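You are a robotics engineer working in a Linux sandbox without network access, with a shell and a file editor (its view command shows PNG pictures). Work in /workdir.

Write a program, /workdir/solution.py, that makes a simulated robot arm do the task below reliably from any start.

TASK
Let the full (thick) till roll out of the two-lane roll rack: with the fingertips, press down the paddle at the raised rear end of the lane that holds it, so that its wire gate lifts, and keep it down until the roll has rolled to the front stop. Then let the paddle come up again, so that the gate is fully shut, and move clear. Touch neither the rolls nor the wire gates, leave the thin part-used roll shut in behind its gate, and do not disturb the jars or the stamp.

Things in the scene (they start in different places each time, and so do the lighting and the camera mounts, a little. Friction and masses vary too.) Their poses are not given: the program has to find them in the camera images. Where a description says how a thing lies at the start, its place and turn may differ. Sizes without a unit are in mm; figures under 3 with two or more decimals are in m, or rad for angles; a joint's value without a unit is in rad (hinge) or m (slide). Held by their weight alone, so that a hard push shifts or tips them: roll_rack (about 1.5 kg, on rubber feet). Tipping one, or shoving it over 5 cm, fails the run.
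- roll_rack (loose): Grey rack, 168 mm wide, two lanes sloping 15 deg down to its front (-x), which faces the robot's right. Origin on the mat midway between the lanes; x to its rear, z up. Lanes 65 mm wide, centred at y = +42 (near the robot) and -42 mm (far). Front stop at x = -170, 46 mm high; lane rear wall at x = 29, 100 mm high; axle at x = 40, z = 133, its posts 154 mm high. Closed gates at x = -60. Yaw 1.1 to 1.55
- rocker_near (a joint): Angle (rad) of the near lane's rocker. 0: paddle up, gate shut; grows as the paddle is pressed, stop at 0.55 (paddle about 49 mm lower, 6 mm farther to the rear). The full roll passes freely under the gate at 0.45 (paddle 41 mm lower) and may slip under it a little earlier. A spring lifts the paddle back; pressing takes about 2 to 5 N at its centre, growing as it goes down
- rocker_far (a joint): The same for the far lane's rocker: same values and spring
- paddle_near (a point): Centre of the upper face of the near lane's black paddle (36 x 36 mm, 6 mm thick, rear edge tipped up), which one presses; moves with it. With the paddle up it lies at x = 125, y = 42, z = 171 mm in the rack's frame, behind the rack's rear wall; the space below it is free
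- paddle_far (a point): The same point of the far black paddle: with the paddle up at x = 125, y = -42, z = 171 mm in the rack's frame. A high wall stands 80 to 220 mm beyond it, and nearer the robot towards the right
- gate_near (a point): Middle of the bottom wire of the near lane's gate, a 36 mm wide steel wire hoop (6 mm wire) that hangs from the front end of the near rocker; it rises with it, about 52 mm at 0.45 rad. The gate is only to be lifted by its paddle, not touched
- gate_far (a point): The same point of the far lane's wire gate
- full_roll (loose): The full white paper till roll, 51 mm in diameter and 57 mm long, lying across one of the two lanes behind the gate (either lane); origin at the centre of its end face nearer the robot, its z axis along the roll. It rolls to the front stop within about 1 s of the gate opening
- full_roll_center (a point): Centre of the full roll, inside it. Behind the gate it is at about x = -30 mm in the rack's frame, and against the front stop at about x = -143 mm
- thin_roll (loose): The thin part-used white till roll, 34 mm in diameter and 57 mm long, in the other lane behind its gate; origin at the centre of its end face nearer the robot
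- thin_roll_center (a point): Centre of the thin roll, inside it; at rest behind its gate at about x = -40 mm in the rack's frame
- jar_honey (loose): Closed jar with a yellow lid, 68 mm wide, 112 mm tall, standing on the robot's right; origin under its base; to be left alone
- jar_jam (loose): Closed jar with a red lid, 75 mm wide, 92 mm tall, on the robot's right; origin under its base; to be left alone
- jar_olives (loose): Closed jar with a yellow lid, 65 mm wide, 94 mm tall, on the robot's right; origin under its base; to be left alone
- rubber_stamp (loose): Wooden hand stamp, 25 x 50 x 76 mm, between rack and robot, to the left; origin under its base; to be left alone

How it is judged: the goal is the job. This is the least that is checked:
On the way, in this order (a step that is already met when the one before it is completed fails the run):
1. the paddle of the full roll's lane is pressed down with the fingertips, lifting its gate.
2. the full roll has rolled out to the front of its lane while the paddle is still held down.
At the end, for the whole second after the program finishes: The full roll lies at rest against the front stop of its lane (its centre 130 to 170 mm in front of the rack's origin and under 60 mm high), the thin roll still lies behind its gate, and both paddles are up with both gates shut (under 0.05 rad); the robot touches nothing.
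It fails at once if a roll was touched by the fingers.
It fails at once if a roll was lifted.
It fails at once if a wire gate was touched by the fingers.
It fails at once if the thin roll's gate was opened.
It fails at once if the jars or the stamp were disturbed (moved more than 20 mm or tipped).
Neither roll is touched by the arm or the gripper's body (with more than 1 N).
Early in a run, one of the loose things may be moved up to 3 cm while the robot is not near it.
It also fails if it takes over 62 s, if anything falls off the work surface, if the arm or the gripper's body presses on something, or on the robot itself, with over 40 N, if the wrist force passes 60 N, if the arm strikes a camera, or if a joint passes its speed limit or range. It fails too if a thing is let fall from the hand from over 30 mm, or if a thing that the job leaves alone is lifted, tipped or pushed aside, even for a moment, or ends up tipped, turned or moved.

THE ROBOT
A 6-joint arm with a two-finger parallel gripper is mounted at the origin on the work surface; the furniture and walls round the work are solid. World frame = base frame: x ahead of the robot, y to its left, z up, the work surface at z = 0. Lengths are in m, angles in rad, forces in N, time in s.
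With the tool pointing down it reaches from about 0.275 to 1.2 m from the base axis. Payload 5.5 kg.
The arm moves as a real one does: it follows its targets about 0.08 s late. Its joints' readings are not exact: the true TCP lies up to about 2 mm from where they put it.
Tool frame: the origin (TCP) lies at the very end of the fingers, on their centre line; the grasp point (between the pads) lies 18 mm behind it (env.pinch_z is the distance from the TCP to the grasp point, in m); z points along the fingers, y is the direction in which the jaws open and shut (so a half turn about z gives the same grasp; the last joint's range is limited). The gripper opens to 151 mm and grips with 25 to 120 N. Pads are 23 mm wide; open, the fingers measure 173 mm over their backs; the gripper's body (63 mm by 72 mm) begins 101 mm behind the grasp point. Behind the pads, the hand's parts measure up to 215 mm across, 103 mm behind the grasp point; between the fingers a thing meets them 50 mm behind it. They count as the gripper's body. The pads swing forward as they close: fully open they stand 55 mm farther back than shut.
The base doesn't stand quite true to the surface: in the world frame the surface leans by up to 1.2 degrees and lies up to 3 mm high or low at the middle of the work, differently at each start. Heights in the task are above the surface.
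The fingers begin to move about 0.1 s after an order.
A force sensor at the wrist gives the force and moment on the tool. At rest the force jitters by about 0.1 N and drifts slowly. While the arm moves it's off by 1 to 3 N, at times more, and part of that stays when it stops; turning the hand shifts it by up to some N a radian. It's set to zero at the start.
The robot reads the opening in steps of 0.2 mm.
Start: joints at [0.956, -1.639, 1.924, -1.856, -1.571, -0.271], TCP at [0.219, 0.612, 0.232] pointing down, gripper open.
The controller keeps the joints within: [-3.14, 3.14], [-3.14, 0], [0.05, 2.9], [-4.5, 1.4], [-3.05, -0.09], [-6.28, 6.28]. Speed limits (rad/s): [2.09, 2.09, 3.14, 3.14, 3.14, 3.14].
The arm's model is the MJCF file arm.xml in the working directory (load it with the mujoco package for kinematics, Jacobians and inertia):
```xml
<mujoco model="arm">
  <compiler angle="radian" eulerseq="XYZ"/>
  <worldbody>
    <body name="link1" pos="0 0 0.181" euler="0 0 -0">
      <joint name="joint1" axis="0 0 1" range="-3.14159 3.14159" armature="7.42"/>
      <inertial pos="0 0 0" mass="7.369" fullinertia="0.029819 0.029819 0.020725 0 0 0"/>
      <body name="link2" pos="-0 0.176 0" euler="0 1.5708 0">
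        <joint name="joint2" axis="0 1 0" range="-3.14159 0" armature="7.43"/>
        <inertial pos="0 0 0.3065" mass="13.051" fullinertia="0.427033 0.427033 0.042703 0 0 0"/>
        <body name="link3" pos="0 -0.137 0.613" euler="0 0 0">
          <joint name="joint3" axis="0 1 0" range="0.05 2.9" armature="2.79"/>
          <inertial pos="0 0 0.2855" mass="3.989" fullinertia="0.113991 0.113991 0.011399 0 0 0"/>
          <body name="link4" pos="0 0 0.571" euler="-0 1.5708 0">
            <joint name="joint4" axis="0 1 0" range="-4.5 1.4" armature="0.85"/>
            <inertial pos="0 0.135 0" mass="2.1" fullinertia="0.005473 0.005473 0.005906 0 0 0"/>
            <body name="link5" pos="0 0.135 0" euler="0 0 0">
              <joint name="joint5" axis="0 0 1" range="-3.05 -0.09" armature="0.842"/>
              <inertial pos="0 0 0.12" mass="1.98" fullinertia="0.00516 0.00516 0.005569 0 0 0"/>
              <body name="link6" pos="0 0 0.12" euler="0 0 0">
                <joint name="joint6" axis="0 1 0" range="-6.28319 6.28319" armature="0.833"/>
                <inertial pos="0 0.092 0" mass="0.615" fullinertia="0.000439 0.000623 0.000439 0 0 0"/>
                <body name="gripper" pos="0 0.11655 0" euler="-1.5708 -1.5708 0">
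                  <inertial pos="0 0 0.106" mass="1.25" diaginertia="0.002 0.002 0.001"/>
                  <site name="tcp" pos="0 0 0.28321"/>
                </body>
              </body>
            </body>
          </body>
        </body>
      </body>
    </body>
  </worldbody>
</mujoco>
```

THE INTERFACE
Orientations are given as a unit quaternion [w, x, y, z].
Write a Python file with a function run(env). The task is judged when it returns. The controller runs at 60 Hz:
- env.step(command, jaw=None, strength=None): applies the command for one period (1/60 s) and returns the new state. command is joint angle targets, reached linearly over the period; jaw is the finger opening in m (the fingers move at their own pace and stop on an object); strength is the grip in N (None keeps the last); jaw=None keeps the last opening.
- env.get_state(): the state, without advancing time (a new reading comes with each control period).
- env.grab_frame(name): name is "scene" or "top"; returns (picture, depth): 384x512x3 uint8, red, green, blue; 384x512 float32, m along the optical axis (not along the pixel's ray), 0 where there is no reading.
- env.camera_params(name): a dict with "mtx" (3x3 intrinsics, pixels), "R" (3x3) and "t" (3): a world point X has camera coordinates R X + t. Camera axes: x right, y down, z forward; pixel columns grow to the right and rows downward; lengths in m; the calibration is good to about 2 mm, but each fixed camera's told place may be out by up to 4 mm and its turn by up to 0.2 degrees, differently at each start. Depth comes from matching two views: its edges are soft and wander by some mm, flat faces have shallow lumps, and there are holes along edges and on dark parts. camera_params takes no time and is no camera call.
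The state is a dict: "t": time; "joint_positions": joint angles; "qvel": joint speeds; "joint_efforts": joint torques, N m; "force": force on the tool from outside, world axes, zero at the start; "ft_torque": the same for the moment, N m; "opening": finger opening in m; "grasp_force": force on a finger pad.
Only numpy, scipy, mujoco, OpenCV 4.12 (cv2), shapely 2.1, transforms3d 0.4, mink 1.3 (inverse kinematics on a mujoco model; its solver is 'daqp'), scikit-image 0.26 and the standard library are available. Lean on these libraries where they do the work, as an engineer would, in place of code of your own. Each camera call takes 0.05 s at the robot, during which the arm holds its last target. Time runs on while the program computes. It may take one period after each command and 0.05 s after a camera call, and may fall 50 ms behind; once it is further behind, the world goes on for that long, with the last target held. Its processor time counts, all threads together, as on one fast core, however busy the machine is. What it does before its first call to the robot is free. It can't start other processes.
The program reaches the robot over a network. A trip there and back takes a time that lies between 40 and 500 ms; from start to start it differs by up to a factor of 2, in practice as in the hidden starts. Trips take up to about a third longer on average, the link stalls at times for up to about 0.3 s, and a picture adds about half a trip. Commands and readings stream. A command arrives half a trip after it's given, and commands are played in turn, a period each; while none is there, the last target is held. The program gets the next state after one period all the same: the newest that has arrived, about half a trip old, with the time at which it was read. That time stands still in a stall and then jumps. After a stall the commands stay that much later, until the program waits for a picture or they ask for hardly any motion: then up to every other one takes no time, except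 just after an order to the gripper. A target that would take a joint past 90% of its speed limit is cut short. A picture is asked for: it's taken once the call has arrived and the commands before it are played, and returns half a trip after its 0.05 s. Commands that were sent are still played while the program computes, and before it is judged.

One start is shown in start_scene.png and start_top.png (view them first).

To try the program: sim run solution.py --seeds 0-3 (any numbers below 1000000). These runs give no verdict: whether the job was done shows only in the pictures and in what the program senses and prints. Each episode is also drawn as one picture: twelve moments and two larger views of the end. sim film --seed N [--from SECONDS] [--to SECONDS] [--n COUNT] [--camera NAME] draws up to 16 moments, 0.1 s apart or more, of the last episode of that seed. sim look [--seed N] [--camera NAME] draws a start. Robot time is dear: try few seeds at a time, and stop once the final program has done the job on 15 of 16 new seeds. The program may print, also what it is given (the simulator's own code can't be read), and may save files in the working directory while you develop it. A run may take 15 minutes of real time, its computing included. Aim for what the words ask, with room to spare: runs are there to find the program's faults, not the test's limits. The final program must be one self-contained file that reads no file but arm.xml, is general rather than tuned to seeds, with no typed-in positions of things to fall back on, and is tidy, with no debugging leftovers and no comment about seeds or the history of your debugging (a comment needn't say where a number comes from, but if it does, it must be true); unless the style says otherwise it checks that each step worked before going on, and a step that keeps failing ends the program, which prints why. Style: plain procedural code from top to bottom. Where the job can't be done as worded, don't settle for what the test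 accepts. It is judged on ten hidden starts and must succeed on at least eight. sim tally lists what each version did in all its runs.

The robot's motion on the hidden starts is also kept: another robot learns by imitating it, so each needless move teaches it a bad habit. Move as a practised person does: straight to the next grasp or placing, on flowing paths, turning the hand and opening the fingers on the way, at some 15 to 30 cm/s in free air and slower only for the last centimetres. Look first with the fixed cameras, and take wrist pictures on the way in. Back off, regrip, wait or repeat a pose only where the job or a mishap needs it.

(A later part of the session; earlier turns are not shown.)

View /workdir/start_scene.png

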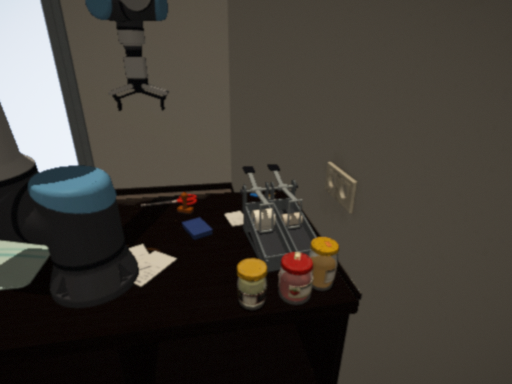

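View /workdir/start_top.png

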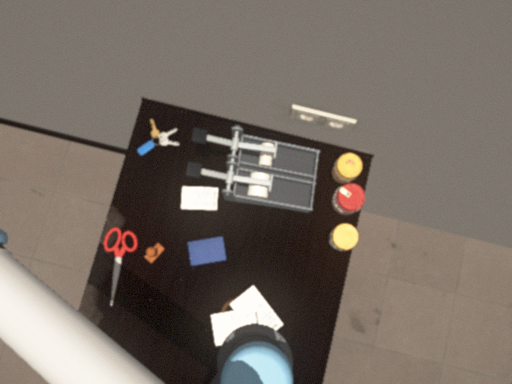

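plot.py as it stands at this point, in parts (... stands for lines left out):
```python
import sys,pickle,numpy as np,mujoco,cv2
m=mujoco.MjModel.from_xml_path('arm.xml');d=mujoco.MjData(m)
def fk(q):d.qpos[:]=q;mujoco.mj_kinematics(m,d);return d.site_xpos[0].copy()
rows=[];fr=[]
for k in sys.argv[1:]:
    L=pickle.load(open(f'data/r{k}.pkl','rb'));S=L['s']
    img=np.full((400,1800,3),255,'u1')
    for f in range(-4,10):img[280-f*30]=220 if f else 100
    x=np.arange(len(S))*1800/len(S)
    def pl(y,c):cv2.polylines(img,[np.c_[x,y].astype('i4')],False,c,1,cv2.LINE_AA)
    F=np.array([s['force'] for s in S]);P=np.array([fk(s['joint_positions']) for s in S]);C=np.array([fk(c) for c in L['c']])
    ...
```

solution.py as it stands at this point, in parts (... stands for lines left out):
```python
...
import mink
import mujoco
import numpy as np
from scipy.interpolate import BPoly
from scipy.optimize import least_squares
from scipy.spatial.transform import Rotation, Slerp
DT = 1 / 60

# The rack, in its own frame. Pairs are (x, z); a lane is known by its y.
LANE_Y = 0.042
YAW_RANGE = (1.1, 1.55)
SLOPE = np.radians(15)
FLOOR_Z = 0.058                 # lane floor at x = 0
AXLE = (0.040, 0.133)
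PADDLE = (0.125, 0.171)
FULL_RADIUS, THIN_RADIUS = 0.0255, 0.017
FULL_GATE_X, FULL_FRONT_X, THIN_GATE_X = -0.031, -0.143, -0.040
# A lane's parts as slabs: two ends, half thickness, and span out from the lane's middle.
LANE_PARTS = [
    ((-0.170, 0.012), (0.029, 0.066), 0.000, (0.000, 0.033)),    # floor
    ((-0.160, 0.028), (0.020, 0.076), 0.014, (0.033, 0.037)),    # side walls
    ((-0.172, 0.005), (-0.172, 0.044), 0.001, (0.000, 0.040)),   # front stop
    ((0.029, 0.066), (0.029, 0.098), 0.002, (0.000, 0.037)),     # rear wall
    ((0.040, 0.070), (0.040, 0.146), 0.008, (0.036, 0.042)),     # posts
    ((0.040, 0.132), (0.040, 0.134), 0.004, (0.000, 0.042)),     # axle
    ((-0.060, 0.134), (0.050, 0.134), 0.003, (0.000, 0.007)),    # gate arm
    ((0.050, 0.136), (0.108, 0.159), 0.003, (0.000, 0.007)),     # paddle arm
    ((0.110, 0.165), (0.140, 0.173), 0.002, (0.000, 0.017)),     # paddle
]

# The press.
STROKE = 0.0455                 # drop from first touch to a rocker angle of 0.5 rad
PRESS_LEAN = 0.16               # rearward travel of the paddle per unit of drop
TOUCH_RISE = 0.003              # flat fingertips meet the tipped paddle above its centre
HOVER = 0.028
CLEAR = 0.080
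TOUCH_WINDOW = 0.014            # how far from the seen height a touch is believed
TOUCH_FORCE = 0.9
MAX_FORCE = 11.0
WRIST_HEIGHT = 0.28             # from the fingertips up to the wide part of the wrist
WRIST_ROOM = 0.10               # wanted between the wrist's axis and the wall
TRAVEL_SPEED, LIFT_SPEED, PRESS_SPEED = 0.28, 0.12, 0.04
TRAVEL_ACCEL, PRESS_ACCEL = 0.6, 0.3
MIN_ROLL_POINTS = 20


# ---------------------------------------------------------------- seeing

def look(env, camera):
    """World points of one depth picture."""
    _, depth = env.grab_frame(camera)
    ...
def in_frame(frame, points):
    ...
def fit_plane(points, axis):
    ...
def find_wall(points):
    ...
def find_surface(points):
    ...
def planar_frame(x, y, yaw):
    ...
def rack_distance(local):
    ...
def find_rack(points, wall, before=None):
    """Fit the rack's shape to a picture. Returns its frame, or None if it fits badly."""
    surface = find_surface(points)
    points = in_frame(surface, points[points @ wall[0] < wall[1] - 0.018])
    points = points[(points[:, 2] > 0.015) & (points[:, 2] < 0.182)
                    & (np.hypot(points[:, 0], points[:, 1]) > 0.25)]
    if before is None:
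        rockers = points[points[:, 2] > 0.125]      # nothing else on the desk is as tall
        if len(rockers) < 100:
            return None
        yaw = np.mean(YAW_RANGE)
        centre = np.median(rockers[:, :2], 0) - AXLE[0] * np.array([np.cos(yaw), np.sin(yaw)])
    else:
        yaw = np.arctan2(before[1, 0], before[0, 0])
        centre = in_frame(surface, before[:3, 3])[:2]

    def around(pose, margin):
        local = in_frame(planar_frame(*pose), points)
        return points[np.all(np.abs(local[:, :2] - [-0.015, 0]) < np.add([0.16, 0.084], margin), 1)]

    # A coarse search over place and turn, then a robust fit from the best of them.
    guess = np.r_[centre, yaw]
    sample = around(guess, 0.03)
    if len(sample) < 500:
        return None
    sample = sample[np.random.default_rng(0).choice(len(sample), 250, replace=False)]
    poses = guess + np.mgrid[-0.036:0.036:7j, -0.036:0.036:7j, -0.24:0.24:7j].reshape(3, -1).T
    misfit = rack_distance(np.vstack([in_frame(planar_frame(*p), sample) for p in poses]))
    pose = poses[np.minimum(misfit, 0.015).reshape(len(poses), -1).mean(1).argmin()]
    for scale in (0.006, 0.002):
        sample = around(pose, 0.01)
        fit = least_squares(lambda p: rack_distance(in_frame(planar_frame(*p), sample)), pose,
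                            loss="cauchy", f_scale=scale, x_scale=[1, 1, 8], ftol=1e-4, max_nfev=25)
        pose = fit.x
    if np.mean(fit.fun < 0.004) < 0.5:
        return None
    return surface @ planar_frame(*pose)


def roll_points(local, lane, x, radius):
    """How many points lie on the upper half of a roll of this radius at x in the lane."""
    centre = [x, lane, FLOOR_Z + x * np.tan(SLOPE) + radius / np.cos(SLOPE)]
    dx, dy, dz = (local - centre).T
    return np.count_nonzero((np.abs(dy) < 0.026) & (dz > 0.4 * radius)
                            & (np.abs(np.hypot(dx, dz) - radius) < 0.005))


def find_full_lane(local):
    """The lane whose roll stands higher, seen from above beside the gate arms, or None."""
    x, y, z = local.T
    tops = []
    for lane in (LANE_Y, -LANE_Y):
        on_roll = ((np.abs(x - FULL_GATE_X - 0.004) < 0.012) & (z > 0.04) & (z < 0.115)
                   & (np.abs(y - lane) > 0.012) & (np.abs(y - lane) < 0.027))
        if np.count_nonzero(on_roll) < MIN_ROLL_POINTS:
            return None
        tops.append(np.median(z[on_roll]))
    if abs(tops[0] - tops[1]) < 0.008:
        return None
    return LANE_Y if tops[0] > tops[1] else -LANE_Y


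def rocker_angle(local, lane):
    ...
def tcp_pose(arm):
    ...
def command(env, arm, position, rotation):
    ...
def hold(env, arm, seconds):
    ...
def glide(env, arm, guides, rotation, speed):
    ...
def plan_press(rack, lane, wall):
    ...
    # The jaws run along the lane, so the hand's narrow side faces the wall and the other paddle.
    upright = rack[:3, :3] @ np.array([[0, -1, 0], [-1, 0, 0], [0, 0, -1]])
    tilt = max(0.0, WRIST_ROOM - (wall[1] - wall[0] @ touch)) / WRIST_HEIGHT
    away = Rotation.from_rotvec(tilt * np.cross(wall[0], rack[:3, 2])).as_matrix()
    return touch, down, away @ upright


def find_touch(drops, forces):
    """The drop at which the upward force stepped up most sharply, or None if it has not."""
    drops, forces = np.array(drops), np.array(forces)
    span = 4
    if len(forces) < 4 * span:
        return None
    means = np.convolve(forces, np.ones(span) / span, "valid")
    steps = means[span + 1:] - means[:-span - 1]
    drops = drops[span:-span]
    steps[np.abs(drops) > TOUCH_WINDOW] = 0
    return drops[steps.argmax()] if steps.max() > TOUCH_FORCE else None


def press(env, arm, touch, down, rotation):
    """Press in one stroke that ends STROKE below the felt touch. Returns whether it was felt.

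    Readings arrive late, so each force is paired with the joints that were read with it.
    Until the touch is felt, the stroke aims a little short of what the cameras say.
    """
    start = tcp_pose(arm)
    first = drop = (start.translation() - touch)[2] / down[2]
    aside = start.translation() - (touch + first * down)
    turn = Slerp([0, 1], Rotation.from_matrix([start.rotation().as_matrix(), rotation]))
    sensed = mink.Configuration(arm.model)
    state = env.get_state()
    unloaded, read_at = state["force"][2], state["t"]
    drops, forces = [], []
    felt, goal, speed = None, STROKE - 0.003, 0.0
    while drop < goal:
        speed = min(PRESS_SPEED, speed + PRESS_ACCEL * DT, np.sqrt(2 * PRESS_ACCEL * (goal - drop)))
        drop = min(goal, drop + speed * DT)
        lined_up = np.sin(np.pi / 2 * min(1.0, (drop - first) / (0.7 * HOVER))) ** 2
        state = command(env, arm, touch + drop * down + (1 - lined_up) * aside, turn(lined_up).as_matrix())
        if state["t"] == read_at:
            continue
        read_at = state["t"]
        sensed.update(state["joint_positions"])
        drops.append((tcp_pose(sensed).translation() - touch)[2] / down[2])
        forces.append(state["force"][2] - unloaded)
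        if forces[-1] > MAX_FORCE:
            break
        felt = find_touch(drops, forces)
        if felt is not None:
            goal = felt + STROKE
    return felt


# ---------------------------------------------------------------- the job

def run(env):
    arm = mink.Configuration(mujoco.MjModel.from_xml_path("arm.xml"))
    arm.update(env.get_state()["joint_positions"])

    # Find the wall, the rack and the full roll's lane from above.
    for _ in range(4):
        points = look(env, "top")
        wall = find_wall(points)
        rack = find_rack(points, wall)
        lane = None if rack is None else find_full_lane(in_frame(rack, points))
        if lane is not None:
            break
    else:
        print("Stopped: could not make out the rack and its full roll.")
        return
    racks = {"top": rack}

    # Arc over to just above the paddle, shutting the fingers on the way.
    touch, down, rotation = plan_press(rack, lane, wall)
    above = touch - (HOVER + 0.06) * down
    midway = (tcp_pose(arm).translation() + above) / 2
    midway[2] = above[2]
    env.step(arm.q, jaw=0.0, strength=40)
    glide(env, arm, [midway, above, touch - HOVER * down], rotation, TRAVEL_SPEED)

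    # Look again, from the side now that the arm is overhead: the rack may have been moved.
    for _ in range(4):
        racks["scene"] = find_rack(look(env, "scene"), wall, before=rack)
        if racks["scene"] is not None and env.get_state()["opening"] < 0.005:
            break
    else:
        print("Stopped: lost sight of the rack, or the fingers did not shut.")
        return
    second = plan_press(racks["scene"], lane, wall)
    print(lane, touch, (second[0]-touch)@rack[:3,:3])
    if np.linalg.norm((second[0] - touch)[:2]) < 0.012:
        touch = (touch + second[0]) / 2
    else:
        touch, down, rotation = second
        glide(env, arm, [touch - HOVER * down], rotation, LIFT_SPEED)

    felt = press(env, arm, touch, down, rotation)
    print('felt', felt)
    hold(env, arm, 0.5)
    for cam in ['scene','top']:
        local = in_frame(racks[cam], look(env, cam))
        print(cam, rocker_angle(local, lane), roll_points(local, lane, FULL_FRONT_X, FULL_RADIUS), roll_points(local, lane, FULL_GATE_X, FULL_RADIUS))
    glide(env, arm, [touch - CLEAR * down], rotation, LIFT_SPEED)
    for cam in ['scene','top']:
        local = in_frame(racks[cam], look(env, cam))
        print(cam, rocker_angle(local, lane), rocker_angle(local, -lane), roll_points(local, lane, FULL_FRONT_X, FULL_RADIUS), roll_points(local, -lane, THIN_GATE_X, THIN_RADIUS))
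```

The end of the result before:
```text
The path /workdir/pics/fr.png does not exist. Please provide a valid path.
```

```bash
cd /workdir; sed -i 's/range(-4,10)/range(-3,10)/' plot.py; python plot.py 01192692 01143855
```

View /workdir/pics/plot.png

View /workdir/pics/fr.png

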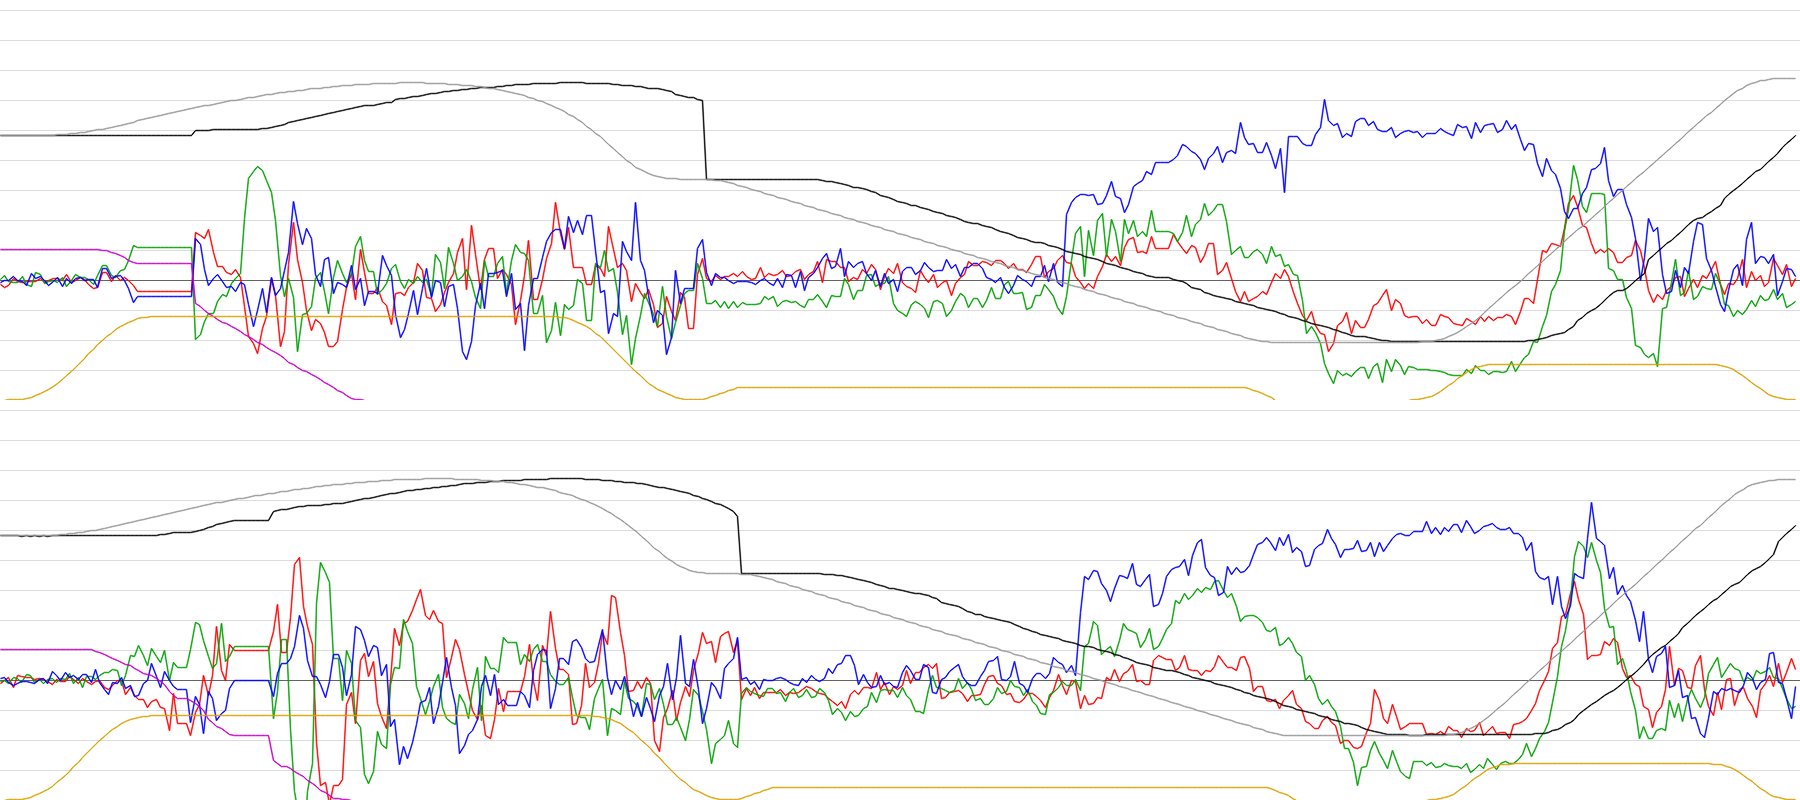

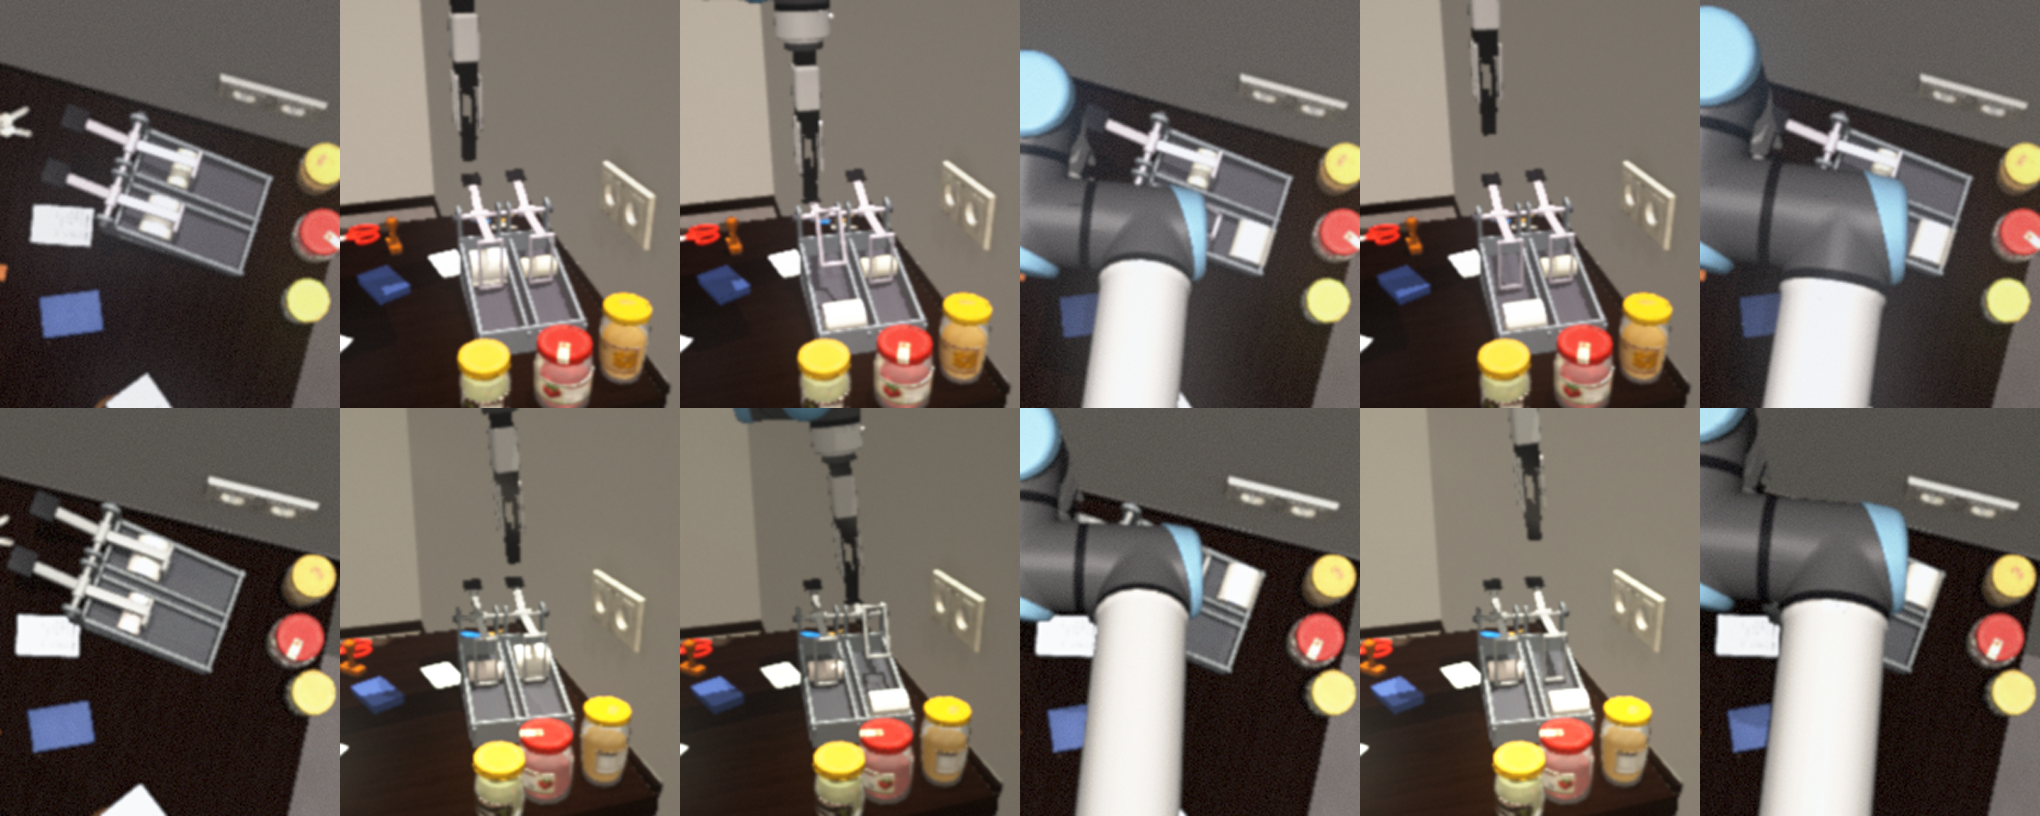

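```bash
cd /workdir; cat > edit.py <<'E'
s=open('solution.py').read()
s=s[:s.index('def find_touch')]+'''def find_touch(drops, forces):
    """The drop at which the force steps from free air onto the paddle's spring, or None."""
    near = np.abs(drops) < TOUCH_WINDOW
    drops, forces = np.array(drops)[near], np.array(forces)[near]
    if len(forces) < 12:
        return None
    preload = forces - SPRING_RATE * drops
    split = min(range(4, len(forces) - 3),
                key=lambda i: i * forces[:i].var() + (len(forces) - i) * preload[i:].var())
    if np.median(forces[split:]) - np.median(forces[:split]) < TOUCH_FORCE:
        return None
    return (drops[split - 1] + drops[split]) / 2


def press(env, arm, touch, down, rotation):
    """Press in one stroke that ends STROKE below the felt touch, and stay while the roll runs.

    Readings arrive late, so each force is paired with the joints that were read with it.
    Until the touch is felt, the stroke aims a little short of what the cameras say.
    """
    start = tcp_pose(arm)
    first = drop = (start.translation() - touch)[2] / down[2]
    aside = start.translation() - (touch + first * down)
    turn = Slerp([0, 1], Rotation.from_matrix([start.rotation().as_matrix(), rotation]))
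    sensed = mink.Configuration(arm.model)
    state = env.get_state()
    unloaded, read_at = state["force"][2], state["t"]
    drops, forces = [], []
    goal, speed, held = STROKE - 0.003, 0.0, 0.0
    while held < ROLL_TIME:
        left = max(0.0, goal - drop)
        speed = min(PRESS_SPEED, speed + PRESS_ACCEL * DT, np.sqrt(2 * PRESS_ACCEL * left), left / DT)
        drop += speed * DT
        held = held + DT if left < 1e-5 else 0.0
        lined_up = np.sin(np.pi / 2 * min(1.0, (drop - first) / (0.7 * HOVER))) ** 2
        state = command(env, arm, touch + drop * down + (1 - lined_up) * aside, turn(lined_up).as_matrix())
        if state["t"] == read_at:
            continue
        read_at = state["t"]
        sensed.update(state["joint_positions"])
        drops.append((tcp_pose(sensed).translation() - touch)[2] / down[2])
        forces.append(state["force"][2] - unloaded)
        if forces[-1] > MAX_FORCE:      # something harder than the spring: ease off it
            glide(env, arm, [touch + (drops[-1] - 0.003) * down], rotation, LIFT_SPEED)
            return
        felt = find_touch(drops, forces)
        goal = STROKE - 0.003 if felt is None else felt + STROKE


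# ---------------------------------------------------------------- the job

def survey(env):
    """The wall, the rack and the full roll's lane, seen from above, or None."""
    for _ in range(TRIES):
        points = look(env, "top")
        wall = find_wall(points)
        rack = find_rack(points, wall)
        lane = None if rack is None else find_full_lane(in_frame(rack, points))
        if lane is not None:
            return wall, rack, lane
    return None


def refind_rack(env, wall, rack, lane):
    """The rack seen from the side, provided that this view agrees on the lane, or None."""
    for _ in range(TRIES):
        points = look(env, "scene")
        found = find_rack(points, wall, before=rack)
        if found is not None:
            here, there = (roll_points(in_frame(found, points), y, FULL_GATE_X, FULL_RADIUS)
                           for y in (lane, -lane))
            if here > max(there, MIN_ROLL_POINTS):
                return found
    return None


def roll_at_front(env, rack, lane, local):
    """Whether the full roll is at the front stop; looks from above if a jar may be hiding it."""
    if roll_points(local, lane, FULL_GATE_X, FULL_RADIUS) > 2 * MIN_ROLL_POINTS:
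        return False
    if roll_points(local, lane, FULL_FRONT_X, FULL_RADIUS) < MIN_ROLL_POINTS:
        local = in_frame(rack, look(env, "top"))
    return roll_points(local, lane, FULL_FRONT_X, FULL_RADIUS) >= MIN_ROLL_POINTS


def await_roll(env, arm, rack, lane, down, rotation):
    """Keep the paddle down until the roll is seen at the front, pressing on if the gate is low."""
    for tries_left in reversed(range(TRIES)):
        local = in_frame(rack, look(env, "scene"))
        if roll_at_front(env, rack, lane, local):
            return True
        if tries_left and SHUT_ANGLE < rocker_angle(local, lane) < OPEN_ANGLE:
            glide(env, arm, [tcp_pose(arm).translation() + 0.004 * down], rotation, PRESS_SPEED)
            hold(env, arm, ROLL_TIME)
    return False


def run(env):
    arm = mink.Configuration(mujoco.MjModel.from_xml_path("arm.xml"))
    arm.update(env.get_state()["joint_positions"])

    seen = survey(env)
    if seen is None:
        print("Stopped: could not make out the rack and its full roll.")
        return
    wall, rack, lane = seen

    # Arc over to just above the paddle, shutting the fingers on the way.
    touch, down, rotation = plan_press(rack, lane, wall)
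    above = touch - CLEAR * down
    midway = (tcp_pose(arm).translation() + above) / 2
    midway[2] = above[2]
    env.step(arm.q, jaw=0.0, strength=40)
    glide(env, arm, [midway, above, touch - HOVER * down], rotation, TRAVEL_SPEED)

    for _ in range(TRIES):
        # The rack may have been moved meanwhile, and the arm now hides it from above.
        rack = refind_rack(env, wall, rack, lane)
        if rack is None:
            print("Stopped: the side view does not show the rack with the full roll behind its gate.")
            return
        if env.get_state()["opening"] > 0.005:
            print("Stopped: the fingers did not shut.")
            return
        earlier = touch
        touch, down, rotation = plan_press(rack, lane, wall)
        if np.linalg.norm((touch - earlier)[:2]) < VIEWS_AGREE:
            touch = (touch + earlier) / 2
        if np.linalg.norm(tcp_pose(arm).translation() - (touch - HOVER * down)) > VIEWS_AGREE:
            glide(env, arm, [touch - HOVER * down], rotation, LIFT_SPEED)

        # Press, see the roll arrive, then let the paddle up and rise clear in one move.
        press(env, arm, touch, down, rotation)
        arrived = await_roll(env, arm, rack, lane, down, rotation)
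        glide(env, arm, [touch - CLEAR * down], rotation, LIFT_SPEED)
        if arrived:
            break
    else:
        print("Stopped: the full roll did not come out although its paddle was pressed.")
        return

    for _ in range(TRIES):
        local = in_frame(rack, look(env, "scene"))
        checks = {
            "both gates shut": all(rocker_angle(local, y) < SHUT_ANGLE for y in (lane, -lane)),
            "thin roll behind its gate": roll_points(local, -lane, THIN_GATE_X, THIN_RADIUS) >= MIN_ROLL_POINTS,
            "full roll at the front stop": roll_at_front(env, rack, lane, local),
        }
        if all(checks.values()):
            print("Done:", ", ".join(checks))
            return
    print("Stopped: could not confirm", ", ".join(name for name, ok in checks.items() if not ok))
'''
def rep(a,b):
    global s
    assert a in s,a
    s=s.replace(a,b)
rep('TOUCH_WINDOW = 0.014','TOUCH_WINDOW = 0.018')
rep('TOUCH_FORCE = 0.9\nMAX_FORCE = 11.0\n','TOUCH_FORCE, MAX_FORCE = 1.2, 10.0\nSPRING_RATE = 55.0              # N per m of drop\nROLL_TIME = 0.4                 # s held down before looking for the roll\n')
rep('MIN_ROLL_POINTS = 20\n','\n# The checks.\nVIEWS_AGREE = 0.010             # a greater difference means that the rack was moved\nMIN_ROLL_POINTS = 25\nTRIES = 3\n')
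rep('PADDLE = (0.125, 0.171)\n','PADDLE = (0.125, 0.171)\nSHUT_ANGLE, OPEN_ANGLE = 0.05, 0.45\n')
rep('''def roll_points(local''','''def roll_height(x, radius):
    """Height of the centre of a roll that lies on the lane's floor at x."""
    return FLOOR_Z + x * np.tan(SLOPE) + radius / np.cos(SLOPE)


def roll_points(local''')
rep('''    centre = [x, lane, FLOOR_Z + x * np.tan(SLOPE) + radius / np.cos(SLOPE)]
    dx, dy, dz = (local - centre).T
''','''    dx, dy, dz = (local - [x, lane, roll_height(x, radius)]).T
''')
rep('''    if abs(tops[0] - tops[1]) < 0.008:''','''    full_top = roll_height(FULL_GATE_X, FULL_RADIUS) + FULL_RADIUS
    if abs(tops[0] - tops[1]) < 0.008 or max(tops) < full_top - 0.014:''')
rep('fit.fun < 0.004) < 0.5','fit.fun < 0.004) < 0.48')
open('solution.py','w').write(s)
E
grep -q 'def survey' solution.py || python edit.py
cat > ana.py <<'E'
import sys,pickle,numpy as np,mujoco
from scipy.ndimage import map_coordinates
from solution import *
np.set_printoptions(precision=1,suppress=True)
m=mujoco.MjModel.from_xml_path('arm.xml');d=mujoco.MjData(m)
def fk(q):d.qpos[:]=q;mujoco.mj_kinematics(m,d);return d.site_xpos[0].copy()
class E:
    def __init__(s,L,f):s.L=L;s.f=f
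    def grab_frame(s,n):return s.f[3]
    def camera_params(s,n):return s.L['p'][n]
def wire(L,f,r,ln,lo,hi):
    p=L['p']['scene'];g=f[3][0].mean(-1);A=np.arange(lo,hi,.002);v=[]
    for a in A:
        x=.04-.1*np.cos(a)-.083*np.sin(a);z=.133+.1*np.sin(a)-.083*np.cos(a)
        X=np.array([[x,ln+y,z,1] for y in np.linspace(-.008,.008,5)])@r.T
        u=(X[:,:3]@p['R'].T+p['t'])@p['mtx'].T;v.append(map_coordinates(g,[u[:,1]/u[:,2],u[:,0]/u[:,2]],order=1).mean())
    v=np.array(v);w=np.maximum(v-(v.max()+np.median(v))/2,0);return A@w/w.sum()
for k in sys.argv[1:]:
    L=pickle.load(open(f'data/r{k}.pkl','rb'));F=L['f'];P=[look(E(L,f),f[0]) for f in F]
    sc=[i for i,f in enumerate(F) if f[0]=='scene']
    w=find_wall(P[0]);r0=find_rack(P[0],w);ln=find_full_lane(in_frame(r0,P[0]))
    r=find_rack(P[sc[0]],w,r0);r2=find_rack(P[sc[-1]],w,r)
    t0,t1,t2=[plan_press(x,ln,w)[0] for x in (r0,r,r2)]
    t=(t0+t1)/2 if np.linalg.norm((t1-t0)[:2])<.01 else t1
    S=list({s['t']:s for s in L['s'][F[sc[0]][1]:F[sc[1]][1]]}.values())
    dr=[t[2]-fk(s['joint_positions'])[2] for s in S];fz=[s['force'][2] for s in S]
    felt=find_touch(dr,fz);end=t[2]-fk(L['c'][F[sc[1]][1]-1])[2]
    H=in_frame(r,P[sc[1]]);Z=in_frame(r,P[sc[-1]])
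    xs=np.arange(-.16,-.1,.001)
    def rx(Q):
        c=np.array([roll_points(Q,ln,x,FULL_RADIUS) for x in xs]);return xs[c>.9*c.max()].mean()*1e3
    print(k,'near' if ln>0 else 'far ','pics',len(F),'wall %3.0f'%((w[1]-w[0]@t)*1e3),'dv',(t1-t0)@r[:3,:3]*1e3,'after',((t2-t1)*1e3)[:2],
      'felt %.1f stroke %.1f fz %.1f'%(felt*1e3,(end-felt)*1e3,max(fz)),'ang %.3f wire %.3f'%(rocker_angle(H,ln),wire(L,F[sc[1]],r,ln,.36,.6)-wire(L,F[sc[-1]],r,ln,-.15,.15)),
      'end %.3f %.3f'%(rocker_angle(Z,ln),rocker_angle(Z,-ln)),'rollx %.0f %.0f'%(rx(H),rx(Z)),'n',roll_points(H,ln,FULL_GATE_X,FULL_RADIUS),roll_points(Z,ln,FULL_GATE_X,FULL_RADIUS),roll_points(Z,ln,FULL_FRONT_X,FULL_RADIUS),roll_points(Z,-ln,THIN_GATE_X,THIN_RADIUS))
E
python ana.py 01192692 01143855
cat solution.py tail.txt > dev.py; sim run dev.py --seeds 0-4 | tee out.txt; python ana.py $(awk '/ log /{print $2}' out.txt)
```

```text
01192692 near pics 6 wall 183 dv [ 0.5 -0.7 -3.4] after [-1.1  0.4] felt 5.9 stroke 45.8 fz 6.0 ang 0.485 wire 0.467 end -0.021 -0.007 rollx -144 -144 n 6 13 243 105
01143855 far  pics 6 wall  74 dv [ 0.1  1.  -9.5] after [ 0.2 -0.3] felt 2.6 stroke 45.6 fz 5.0 ang 0.472 wire 0.466 end 0.022 -0.025 rollx -146 -145 n 3 7 194 100
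seed 0: ran (11.5 s, 0.12 s of it while the program computed)
  peaks (forces smoothed over 0.04 s; joint_speed as a share of its limit): {'wrist_N': 6.08, 'joint_speed': 0.26}
  printed:
    Done: both gates shut, thin roll behind its gate, full roll at the front stop
    log 01712409
seed 1: ran (10.67 s, 0.1 s of it while the program computed)
  peaks (forces smoothed over 0.04 s; joint_speed as a share of its limit): {'wrist_N': 5.52, 'joint_speed': 0.28}
  printed:
    Done: both gates shut, thin roll behind its gate, full roll at the front stop
    log 00702051
seed 2: ran (10.22 s, 0.12 s of it while the program computed)
  peaks (forces smoothed over 0.04 s; joint_speed as a share of its limit): {'wrist_N': 5.4, 'joint_speed': 0.29}
  printed:
    Done: both gates shut, thin roll behind its gate, full roll at the front stop
    log 01983122
seed 3: ran (10.96 s, 0.11 s of it while the program computed)
  peaks (forces smoothed over 0.04 s; joint_speed as a share of its limit): {'wrist_N': 5.87, 'joint_speed': 0.3}
  printed:
    Done: both gates shut, thin roll behind its gate, full roll at the front stop
    log 01396727
seed 4: ran (10.75 s, 0.11 s of it while the program computed)
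  peaks (forces smoothed over 0.04 s; joint_speed as a share of its limit): {'wrist_N': 5.95, 'joint_speed': 0.24}
  printed:
    Done: both gates shut, thin roll behind its gate, full roll at the front stop
    log 01026704
seed 0 drawn, picture: /workdir/pics/film_15_0.png
seed 1 drawn, picture: /workdir/pics/film_15_1.png
seed 2 drawn, picture: /workdir/pics/film_15_2.png
seed 3 drawn, picture: /workdir/pics/film_15_3.png
seed 4 drawn, picture: /workdir/pics/film_15_4.png
5 run
01712409 far  pics 4 wall  70 dv [-3.4  0.6 -1.2] after [-1.1  1.6] felt 5.3 stroke 45.4 fz 5.4 ang 0.520 wire 0.493 end -0.003 -0.008 rollx -143 -143 n 5 3 194 94
00702051 near pics 4 wall 224 dv [-3.9 -3.4  0.6] after [-1.1 -0.1] felt -0.8 stroke 45.5 fz 5.0 ang 0.464 wire 0.454 end 0.009 -0.006 rollx -145 -146 n 1 14 212 84
01983122 near pics 4 wall 205 dv [0.6 3.2 1.3] after [-0.8  0.1] felt 0.9 stroke 45.3 fz 5.1 ang 0.505 wire 0.326 end -0.002 -0.004 rollx -145 -146 n 8 20 189 86
01396727 near pics 4 wall 224 dv [ 3.1  0.8 -1.9] after [-0.7 -0.6] felt 3.6 stroke 45.4 fz 5.0 ang 0.515 wire 0.499 end -0.020 -0.008 rollx -144 -145 n 7 12 201 93
01026704 far  pics 4 wall  63 dv [ 0.5 -1.   0.7] after [-0.7  1. ] felt 1.6 stroke 45.5 fz 5.1 ang 0.482 wire 0.482 end -0.003 0.015 rollx -142 -142 n 5 9 196 73
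```

```bash
cd /workdir; sed -i 's/^STROKE = .*/STROKE = 0.047                  # drop from first touch to a rocker angle of about 0.5 rad/' solution.py
cat solution.py - > dev2.py <<'E'

_survey=survey
def survey(env):
    w,r,l=_survey(env)
    return w,r@planar_frame(-.015,.027,0.03),l
E
sim run dev2.py --seeds 4
cat solution.py - > dev3.py <<'E'

STROKE=0.033
_ra=rocker_angle
def rocker_angle(a,b):
    r=_ra(a,b);print('angle',round(r,3));return r
E
sim run dev3.py --seeds 5
```

```bash
cd /workdir; cp $(ls -t pics/film_*_4.png | head -1) pics/last4.png
```

View /workdir/pics/last4.png

```text
seed 4: ran (11.44 s, 0.06 s of it while the program computed)
  peaks (forces smoothed over 0.04 s; joint_speed as a share of its limit): {'wrist_N': 6.75, 'joint_speed': 0.25}
  printed:
    Done: both gates shut, thin roll behind its gate, full roll at the front stop
seed 4 drawn, picture: /workdir/pics/film_16_4.png
1 run
seed 5: ran (11.68 s, 0.1 s of it while the program computed)
  peaks (forces smoothed over 0.04 s; joint_speed as a share of its limit): {'wrist_N': 5.42, 'joint_speed': 0.26}
  printed:
    angle 0.345
    angle -0.021
    angle -0.024
    Done: both gates shut, thin roll behind its gate, full roll at the front stop
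seed 5 drawn, picture: /workdir/pics/film_17_5.png
1 run
```

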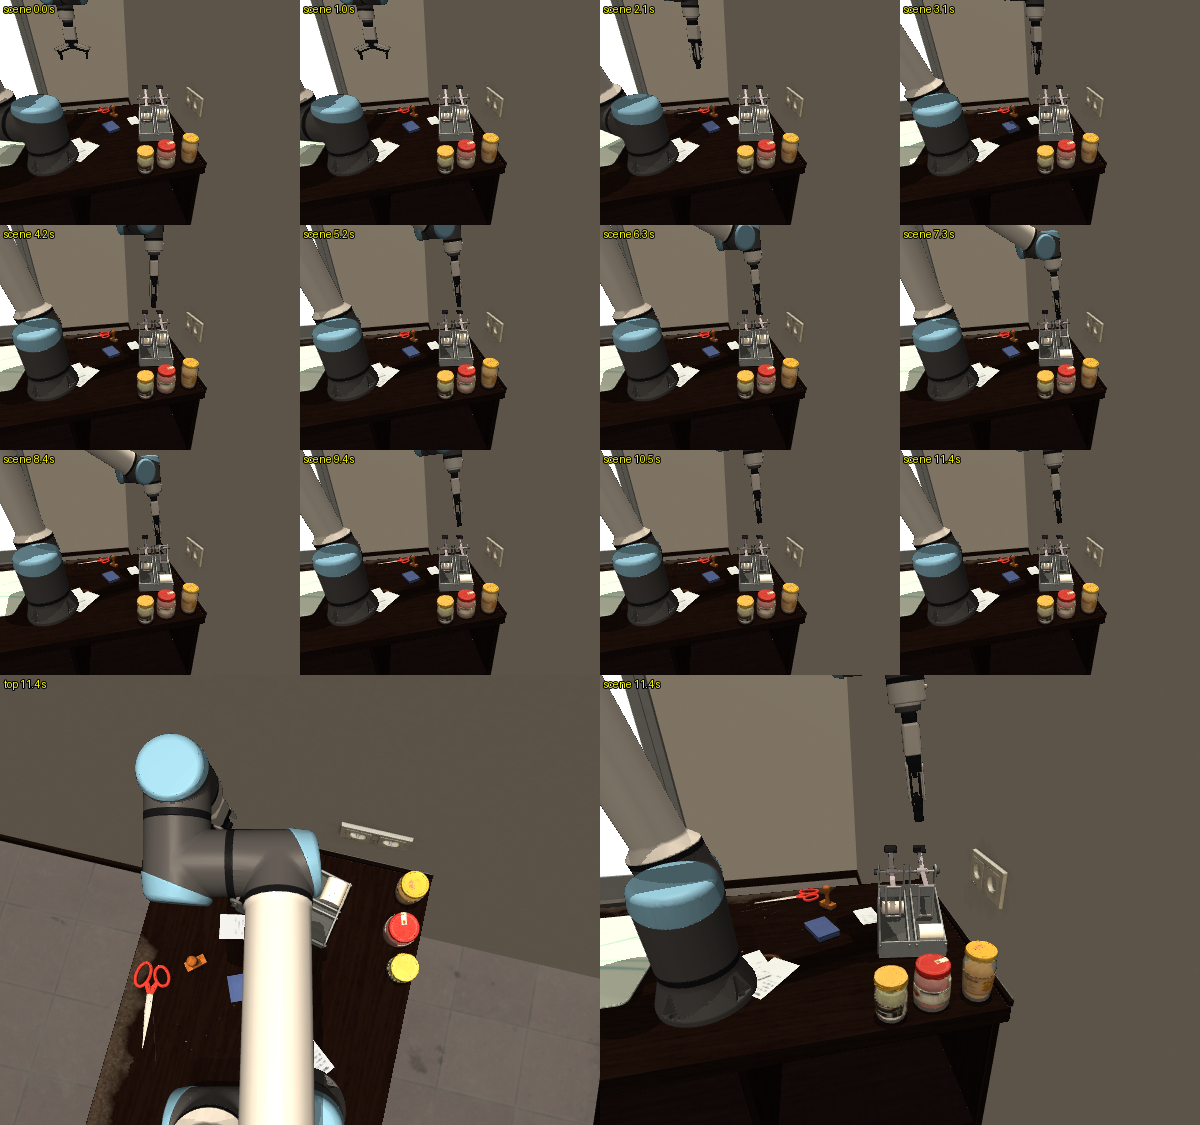

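```bash
cd /workdir; sed -n 1,62p solution.py; sim run solution.py --seeds 100-107 | grep -v -e drawn -e printed
```

```text
"""Let the full till roll out of the two-lane rack by pressing its lane's paddle.

Look from above, glide over the paddle while shutting the fingers, look again from the
side, press one stroke measured from the felt touch, see the roll arrive, and lift off.
Lengths are in m. A frame is a 4x4 matrix that takes its own coordinates to the world's.
"""
import mink
import mujoco
import numpy as np
from scipy.interpolate import BPoly
from scipy.optimize import least_squares
from scipy.spatial.transform import Rotation, Slerp

DT = 1 / 60

# The rack, in its own frame. Pairs are (x, z); a lane is known by its y.
LANE_Y = 0.042
YAW_RANGE = (1.1, 1.55)
SLOPE = np.radians(15)
FLOOR_Z = 0.058                 # lane floor at x = 0
AXLE = (0.040, 0.133)
PADDLE = (0.125, 0.171)
SHUT_ANGLE, OPEN_ANGLE = 0.05, 0.45
FULL_RADIUS, THIN_RADIUS = 0.0255, 0.017
FULL_GATE_X, FULL_FRONT_X, THIN_GATE_X = -0.031, -0.143, -0.040
# A lane's parts as slabs: two ends, half thickness, and span out from the lane's middle.
LANE_PARTS = [
    ((-0.170, 0.012), (0.029, 0.066), 0.000, (0.000, 0.033)),    # floor
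    ((-0.160, 0.028), (0.020, 0.076), 0.014, (0.033, 0.037)),    # side walls
    ((-0.172, 0.005), (-0.172, 0.044), 0.001, (0.000, 0.040)),   # front stop
    ((0.029, 0.066), (0.029, 0.098), 0.002, (0.000, 0.037)),     # rear wall
    ((0.040, 0.070), (0.040, 0.146), 0.008, (0.036, 0.042)),     # posts
    ((0.040, 0.132), (0.040, 0.134), 0.004, (0.000, 0.042)),     # axle
    ((-0.060, 0.134), (0.050, 0.134), 0.003, (0.000, 0.007)),    # gate arm
    ((0.050, 0.136), (0.108, 0.159), 0.003, (0.000, 0.007)),     # paddle arm
    ((0.110, 0.165), (0.140, 0.173), 0.002, (0.000, 0.017)),     # paddle
]

# The press.
STROKE = 0.047                  # drop from first touch to a rocker angle of about 0.5 rad
PRESS_LEAN = 0.16               # rearward travel of the paddle per unit of drop
TOUCH_RISE = 0.003              # flat fingertips meet the tipped paddle above its centre
HOVER = 0.028
CLEAR = 0.080
TOUCH_WINDOW = 0.018            # how far from the seen height a touch is believed
TOUCH_FORCE, MAX_FORCE = 1.2, 10.0
SPRING_RATE = 55.0              # N per m of drop
ROLL_TIME = 0.4                 # s held down before looking for the roll
WRIST_HEIGHT = 0.28             # from the fingertips up to the wide part of the wrist
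WRIST_ROOM = 0.10               # wanted between the wrist's axis and the wall
TRAVEL_SPEED, LIFT_SPEED, PRESS_SPEED = 0.28, 0.12, 0.04
TRAVEL_ACCEL, PRESS_ACCEL = 0.6, 0.3

# The checks.
VIEWS_AGREE = 0.010             # a greater difference means that the rack was moved
MIN_ROLL_POINTS = 25
TRIES = 3


# ---------------------------------------------------------------- seeing

def look(env, camera):
seed 100: ran (9.69 s, 0.11 s of it while the program computed)
  peaks (forces smoothed over 0.04 s; joint_speed as a share of its limit): {'wrist_N': 6.22, 'joint_speed': 0.25}
    Done: both gates shut, thin roll behind its gate, full roll at the front stop
seed 101: ran (10.22 s, 0.12 s of it while the program computed)
  peaks (forces smoothed over 0.04 s; joint_speed as a share of its limit): {'wrist_N': 6.19, 'joint_speed': 0.29}
    Done: both gates shut, thin roll behind its gate, full roll at the front stop
seed 102: ran (9.7 s, 0.12 s of it while the program computed)
  peaks (forces smoothed over 0.04 s; joint_speed as a share of its limit): {'wrist_N': 6.13, 'joint_speed': 0.27}
    Done: both gates shut, thin roll behind its gate, full roll at the front stop
seed 103: ran (10.5 s, 0.07 s of it while the program computed)
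  peaks (forces smoothed over 0.04 s; joint_speed as a share of its limit): {'wrist_N': 7.24, 'joint_speed': 0.25}
    Done: both gates shut, thin roll behind its gate, full roll at the front stop
seed 104: ran (9.67 s, 0.1 s of it while the program computed)
  peaks (forces smoothed over 0.04 s; joint_speed as a share of its limit): {'wrist_N': 6.3, 'joint_speed': 0.23}
    Done: both gates shut, thin roll behind its gate, full roll at the front stop
seed 105: ran (10.58 s, 0.06 s of it while the program computed)
  peaks (forces smoothed over 0.04 s; joint_speed as a share of its limit): {'wrist_N': 6.35, 'joint_speed': 0.25}
    Done: both gates shut, thin roll behind its gate, full roll at the front stop
seed 106: ran (11.71 s, 0.12 s of it while the program computed)
  peaks (forces smoothed over 0.04 s; joint_speed as a share of its limit): {'wrist_N': 6.55, 'joint_speed': 0.27}
    Done: both gates shut, thin roll behind its gate, full roll at the front stop
seed 107: ran (9.92 s, 0.05 s of it while the program computed)
  peaks (forces smoothed over 0.04 s; joint_speed as a share of its limit): {'wrist_N': 6.2, 'joint_speed': 0.25}
    Done: both gates shut, thin roll behind its gate, full roll at the front stop
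8 run
```

```bash
cd /workdir; sim run solution.py --seeds 108-115 | grep -v -e drawn -e printed
python - <<'E'
import cv2,glob,numpy as np
T=[]
for s in range(100,116):
    im=cv2.imread(sorted(glob.glob(f'pics/film_*_{s}.png'))[-1])
    a=cv2.resize(im[60:195,90:215],(250,270),interpolation=cv2.INTER_CUBIC);b=im[675+120:675+390,780:1030]
    t=((np.hstack([a,b])/255)**.7*255).astype('u1');cv2.putText(t,str(s),(5,20),0,.6,(0,255,255),2);T.append(t)
cv2.imwrite('pics/all.png',np.vstack([np.hstack(T[i:i+4]) for i in range(0,16,4)]))
E
sim tally
```

View /workdir/pics/all.png

```text
seed 108: ran (10.57 s, 0.12 s of it while the program computed)
  peaks (forces smoothed over 0.04 s; joint_speed as a share of its limit): {'wrist_N': 6.25, 'joint_speed': 0.29}
    Done: both gates shut, thin roll behind its gate, full roll at the front stop
seed 109: ran (10.17 s, 0.12 s of it while the program computed)
  peaks (forces smoothed over 0.04 s; joint_speed as a share of its limit): {'wrist_N': 6.22, 'joint_speed': 0.27}
    Done: both gates shut, thin roll behind its gate, full roll at the front stop
seed 110: ran (10.17 s, 0.12 s of it while the program computed)
  peaks (forces smoothed over 0.04 s; joint_speed as a share of its limit): {'wrist_N': 6.84, 'joint_speed': 0.26}
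    Done: both gates shut, thin roll behind its gate, full roll at the front stop
seed 111: ran (9.79 s, 0.12 s of it while the program computed)
  peaks (forces smoothed over 0.04 s; joint_speed as a share of its limit): {'wrist_N': 6.18, 'joint_speed': 0.3}
    Done: both gates shut, thin roll behind its gate, full roll at the front stop
seed 112: ran (10.09 s, 0.12 s of it while the program computed)
  peaks (forces smoothed over 0.04 s; joint_speed as a share of its limit): {'wrist_N': 5.93, 'joint_speed': 0.24}
    Done: both gates shut, thin roll behind its gate, full roll at the front stop
seed 113: ran (9.99 s, 0.13 s of it while the program computed)
  peaks (forces smoothed over 0.04 s; joint_speed as a share of its limit): {'wrist_N': 6.5, 'joint_speed': 0.29}
    Done: both gates shut, thin roll behind its gate, full roll at the front stop
seed 114: ran (9.77 s, 0.07 s of it while the program computed)
  peaks (forces smoothed over 0.04 s; joint_speed as a share of its limit): {'wrist_N': 5.55, 'joint_speed': 0.27}
    Done: both gates shut, thin roll behind its gate, full roll at the front stop
seed 115: ran (9.65 s, 0.07 s of it while the program computed)
  peaks (forces smoothed over 0.04 s; joint_speed as a share of its limit): {'wrist_N': 5.89, 'joint_speed': 0.29}
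    Done: both gates shut, thin roll behind its gate, full roll at the front stop
8 run
version 1, cap.py: 8 runs, on seeds 0-7; peak wrist force 0 N, highest fall 0 mm, largest shift of a thing to be left alone 0 mm
version 2, dev.py: 2 runs, on seeds 6-7; peak wrist force 7 N, highest fall 1 mm, largest shift of a thing to be left alone 0 mm
version 3, dev.py: 5 runs, on seeds 0-4; peak wrist force 6 N, highest fall 1 mm, largest shift of a thing to be left alone 0 mm
version 4, dev2.py: 1 runs, on seeds 4; peak wrist force 7 N, highest fall 1 mm, largest shift of a thing to be left alone 0 mm
version 5, dev3.py: 1 runs, on seeds 5; peak wrist force 5 N, highest fall 1 mm, largest shift of a thing to be left alone 0 mm
version 6, solution.py as it stands: 16 runs, on seeds 100-115; peak wrist force 7 N, highest fall 1 mm, largest shift of a thing to be left alone 0 mm
```

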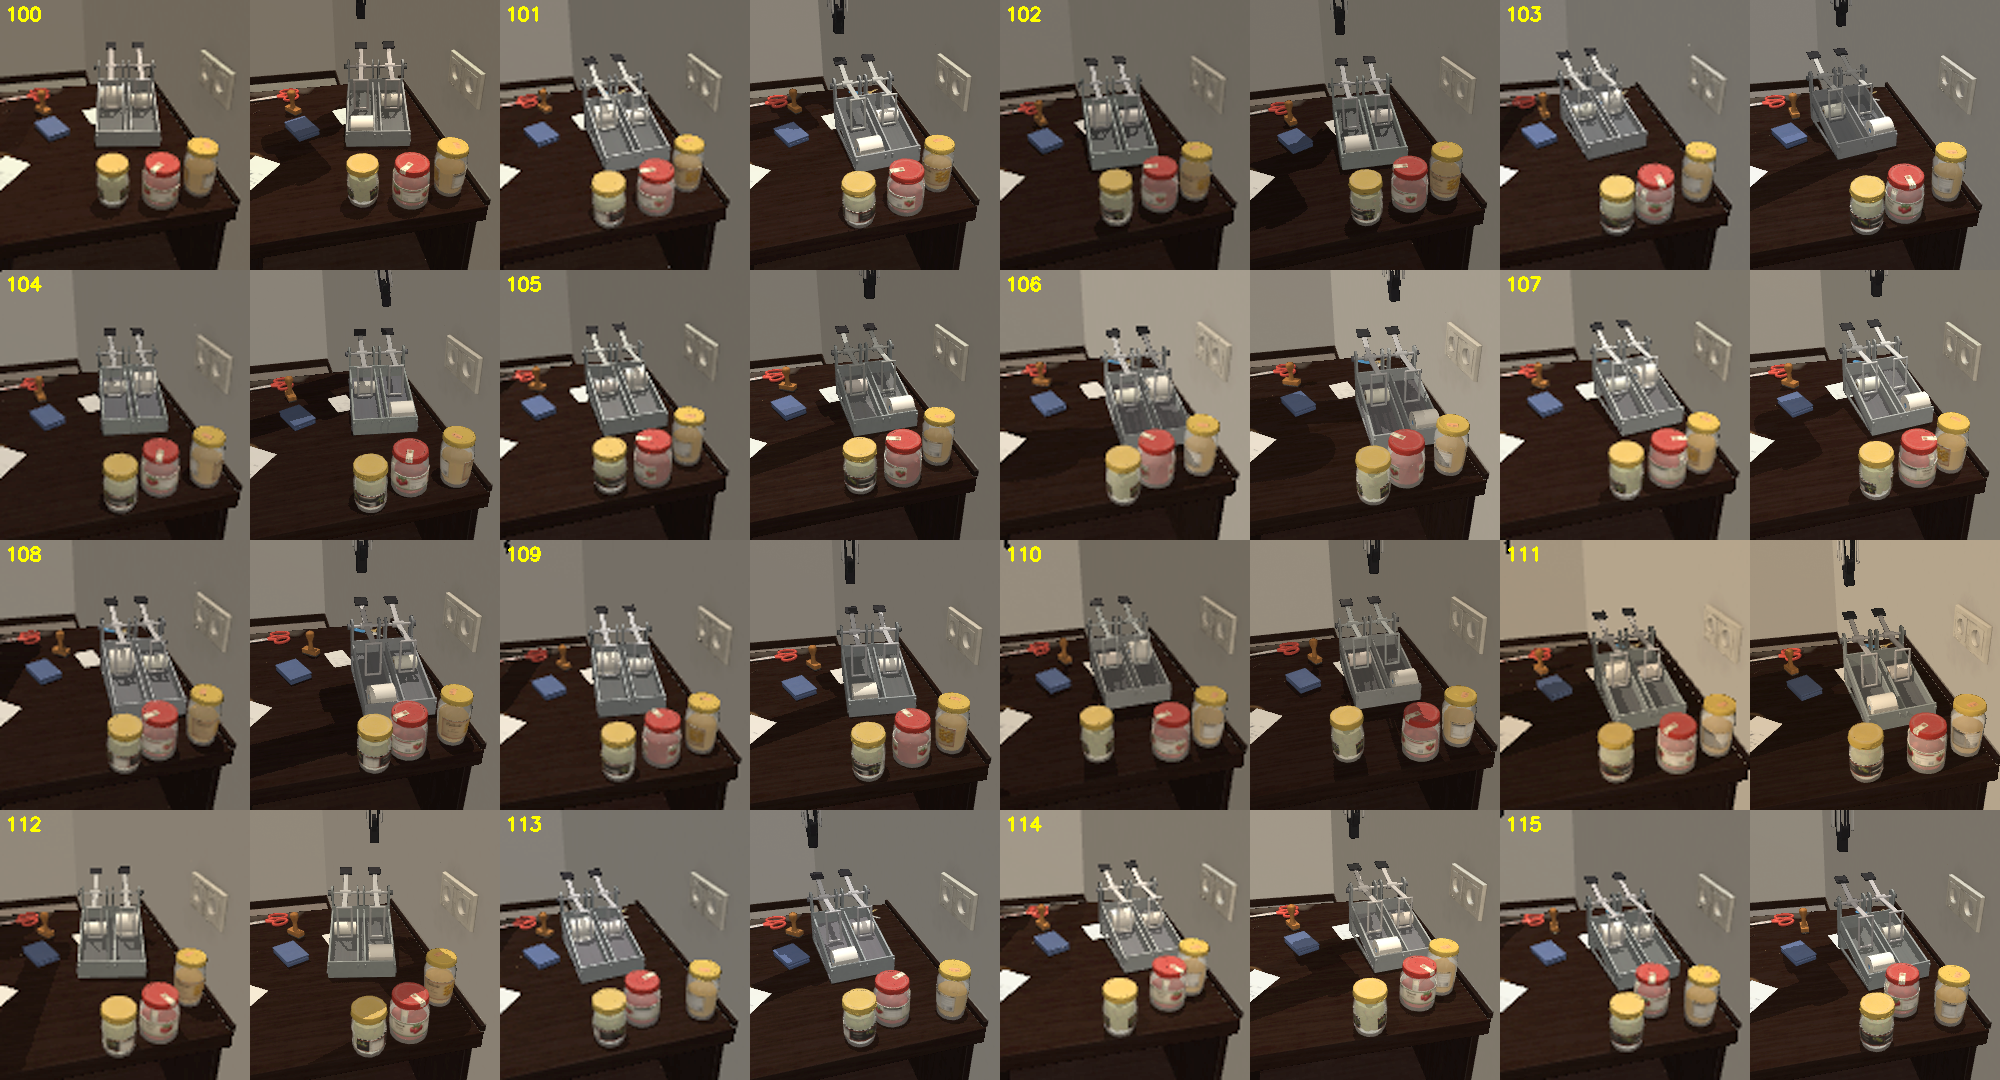

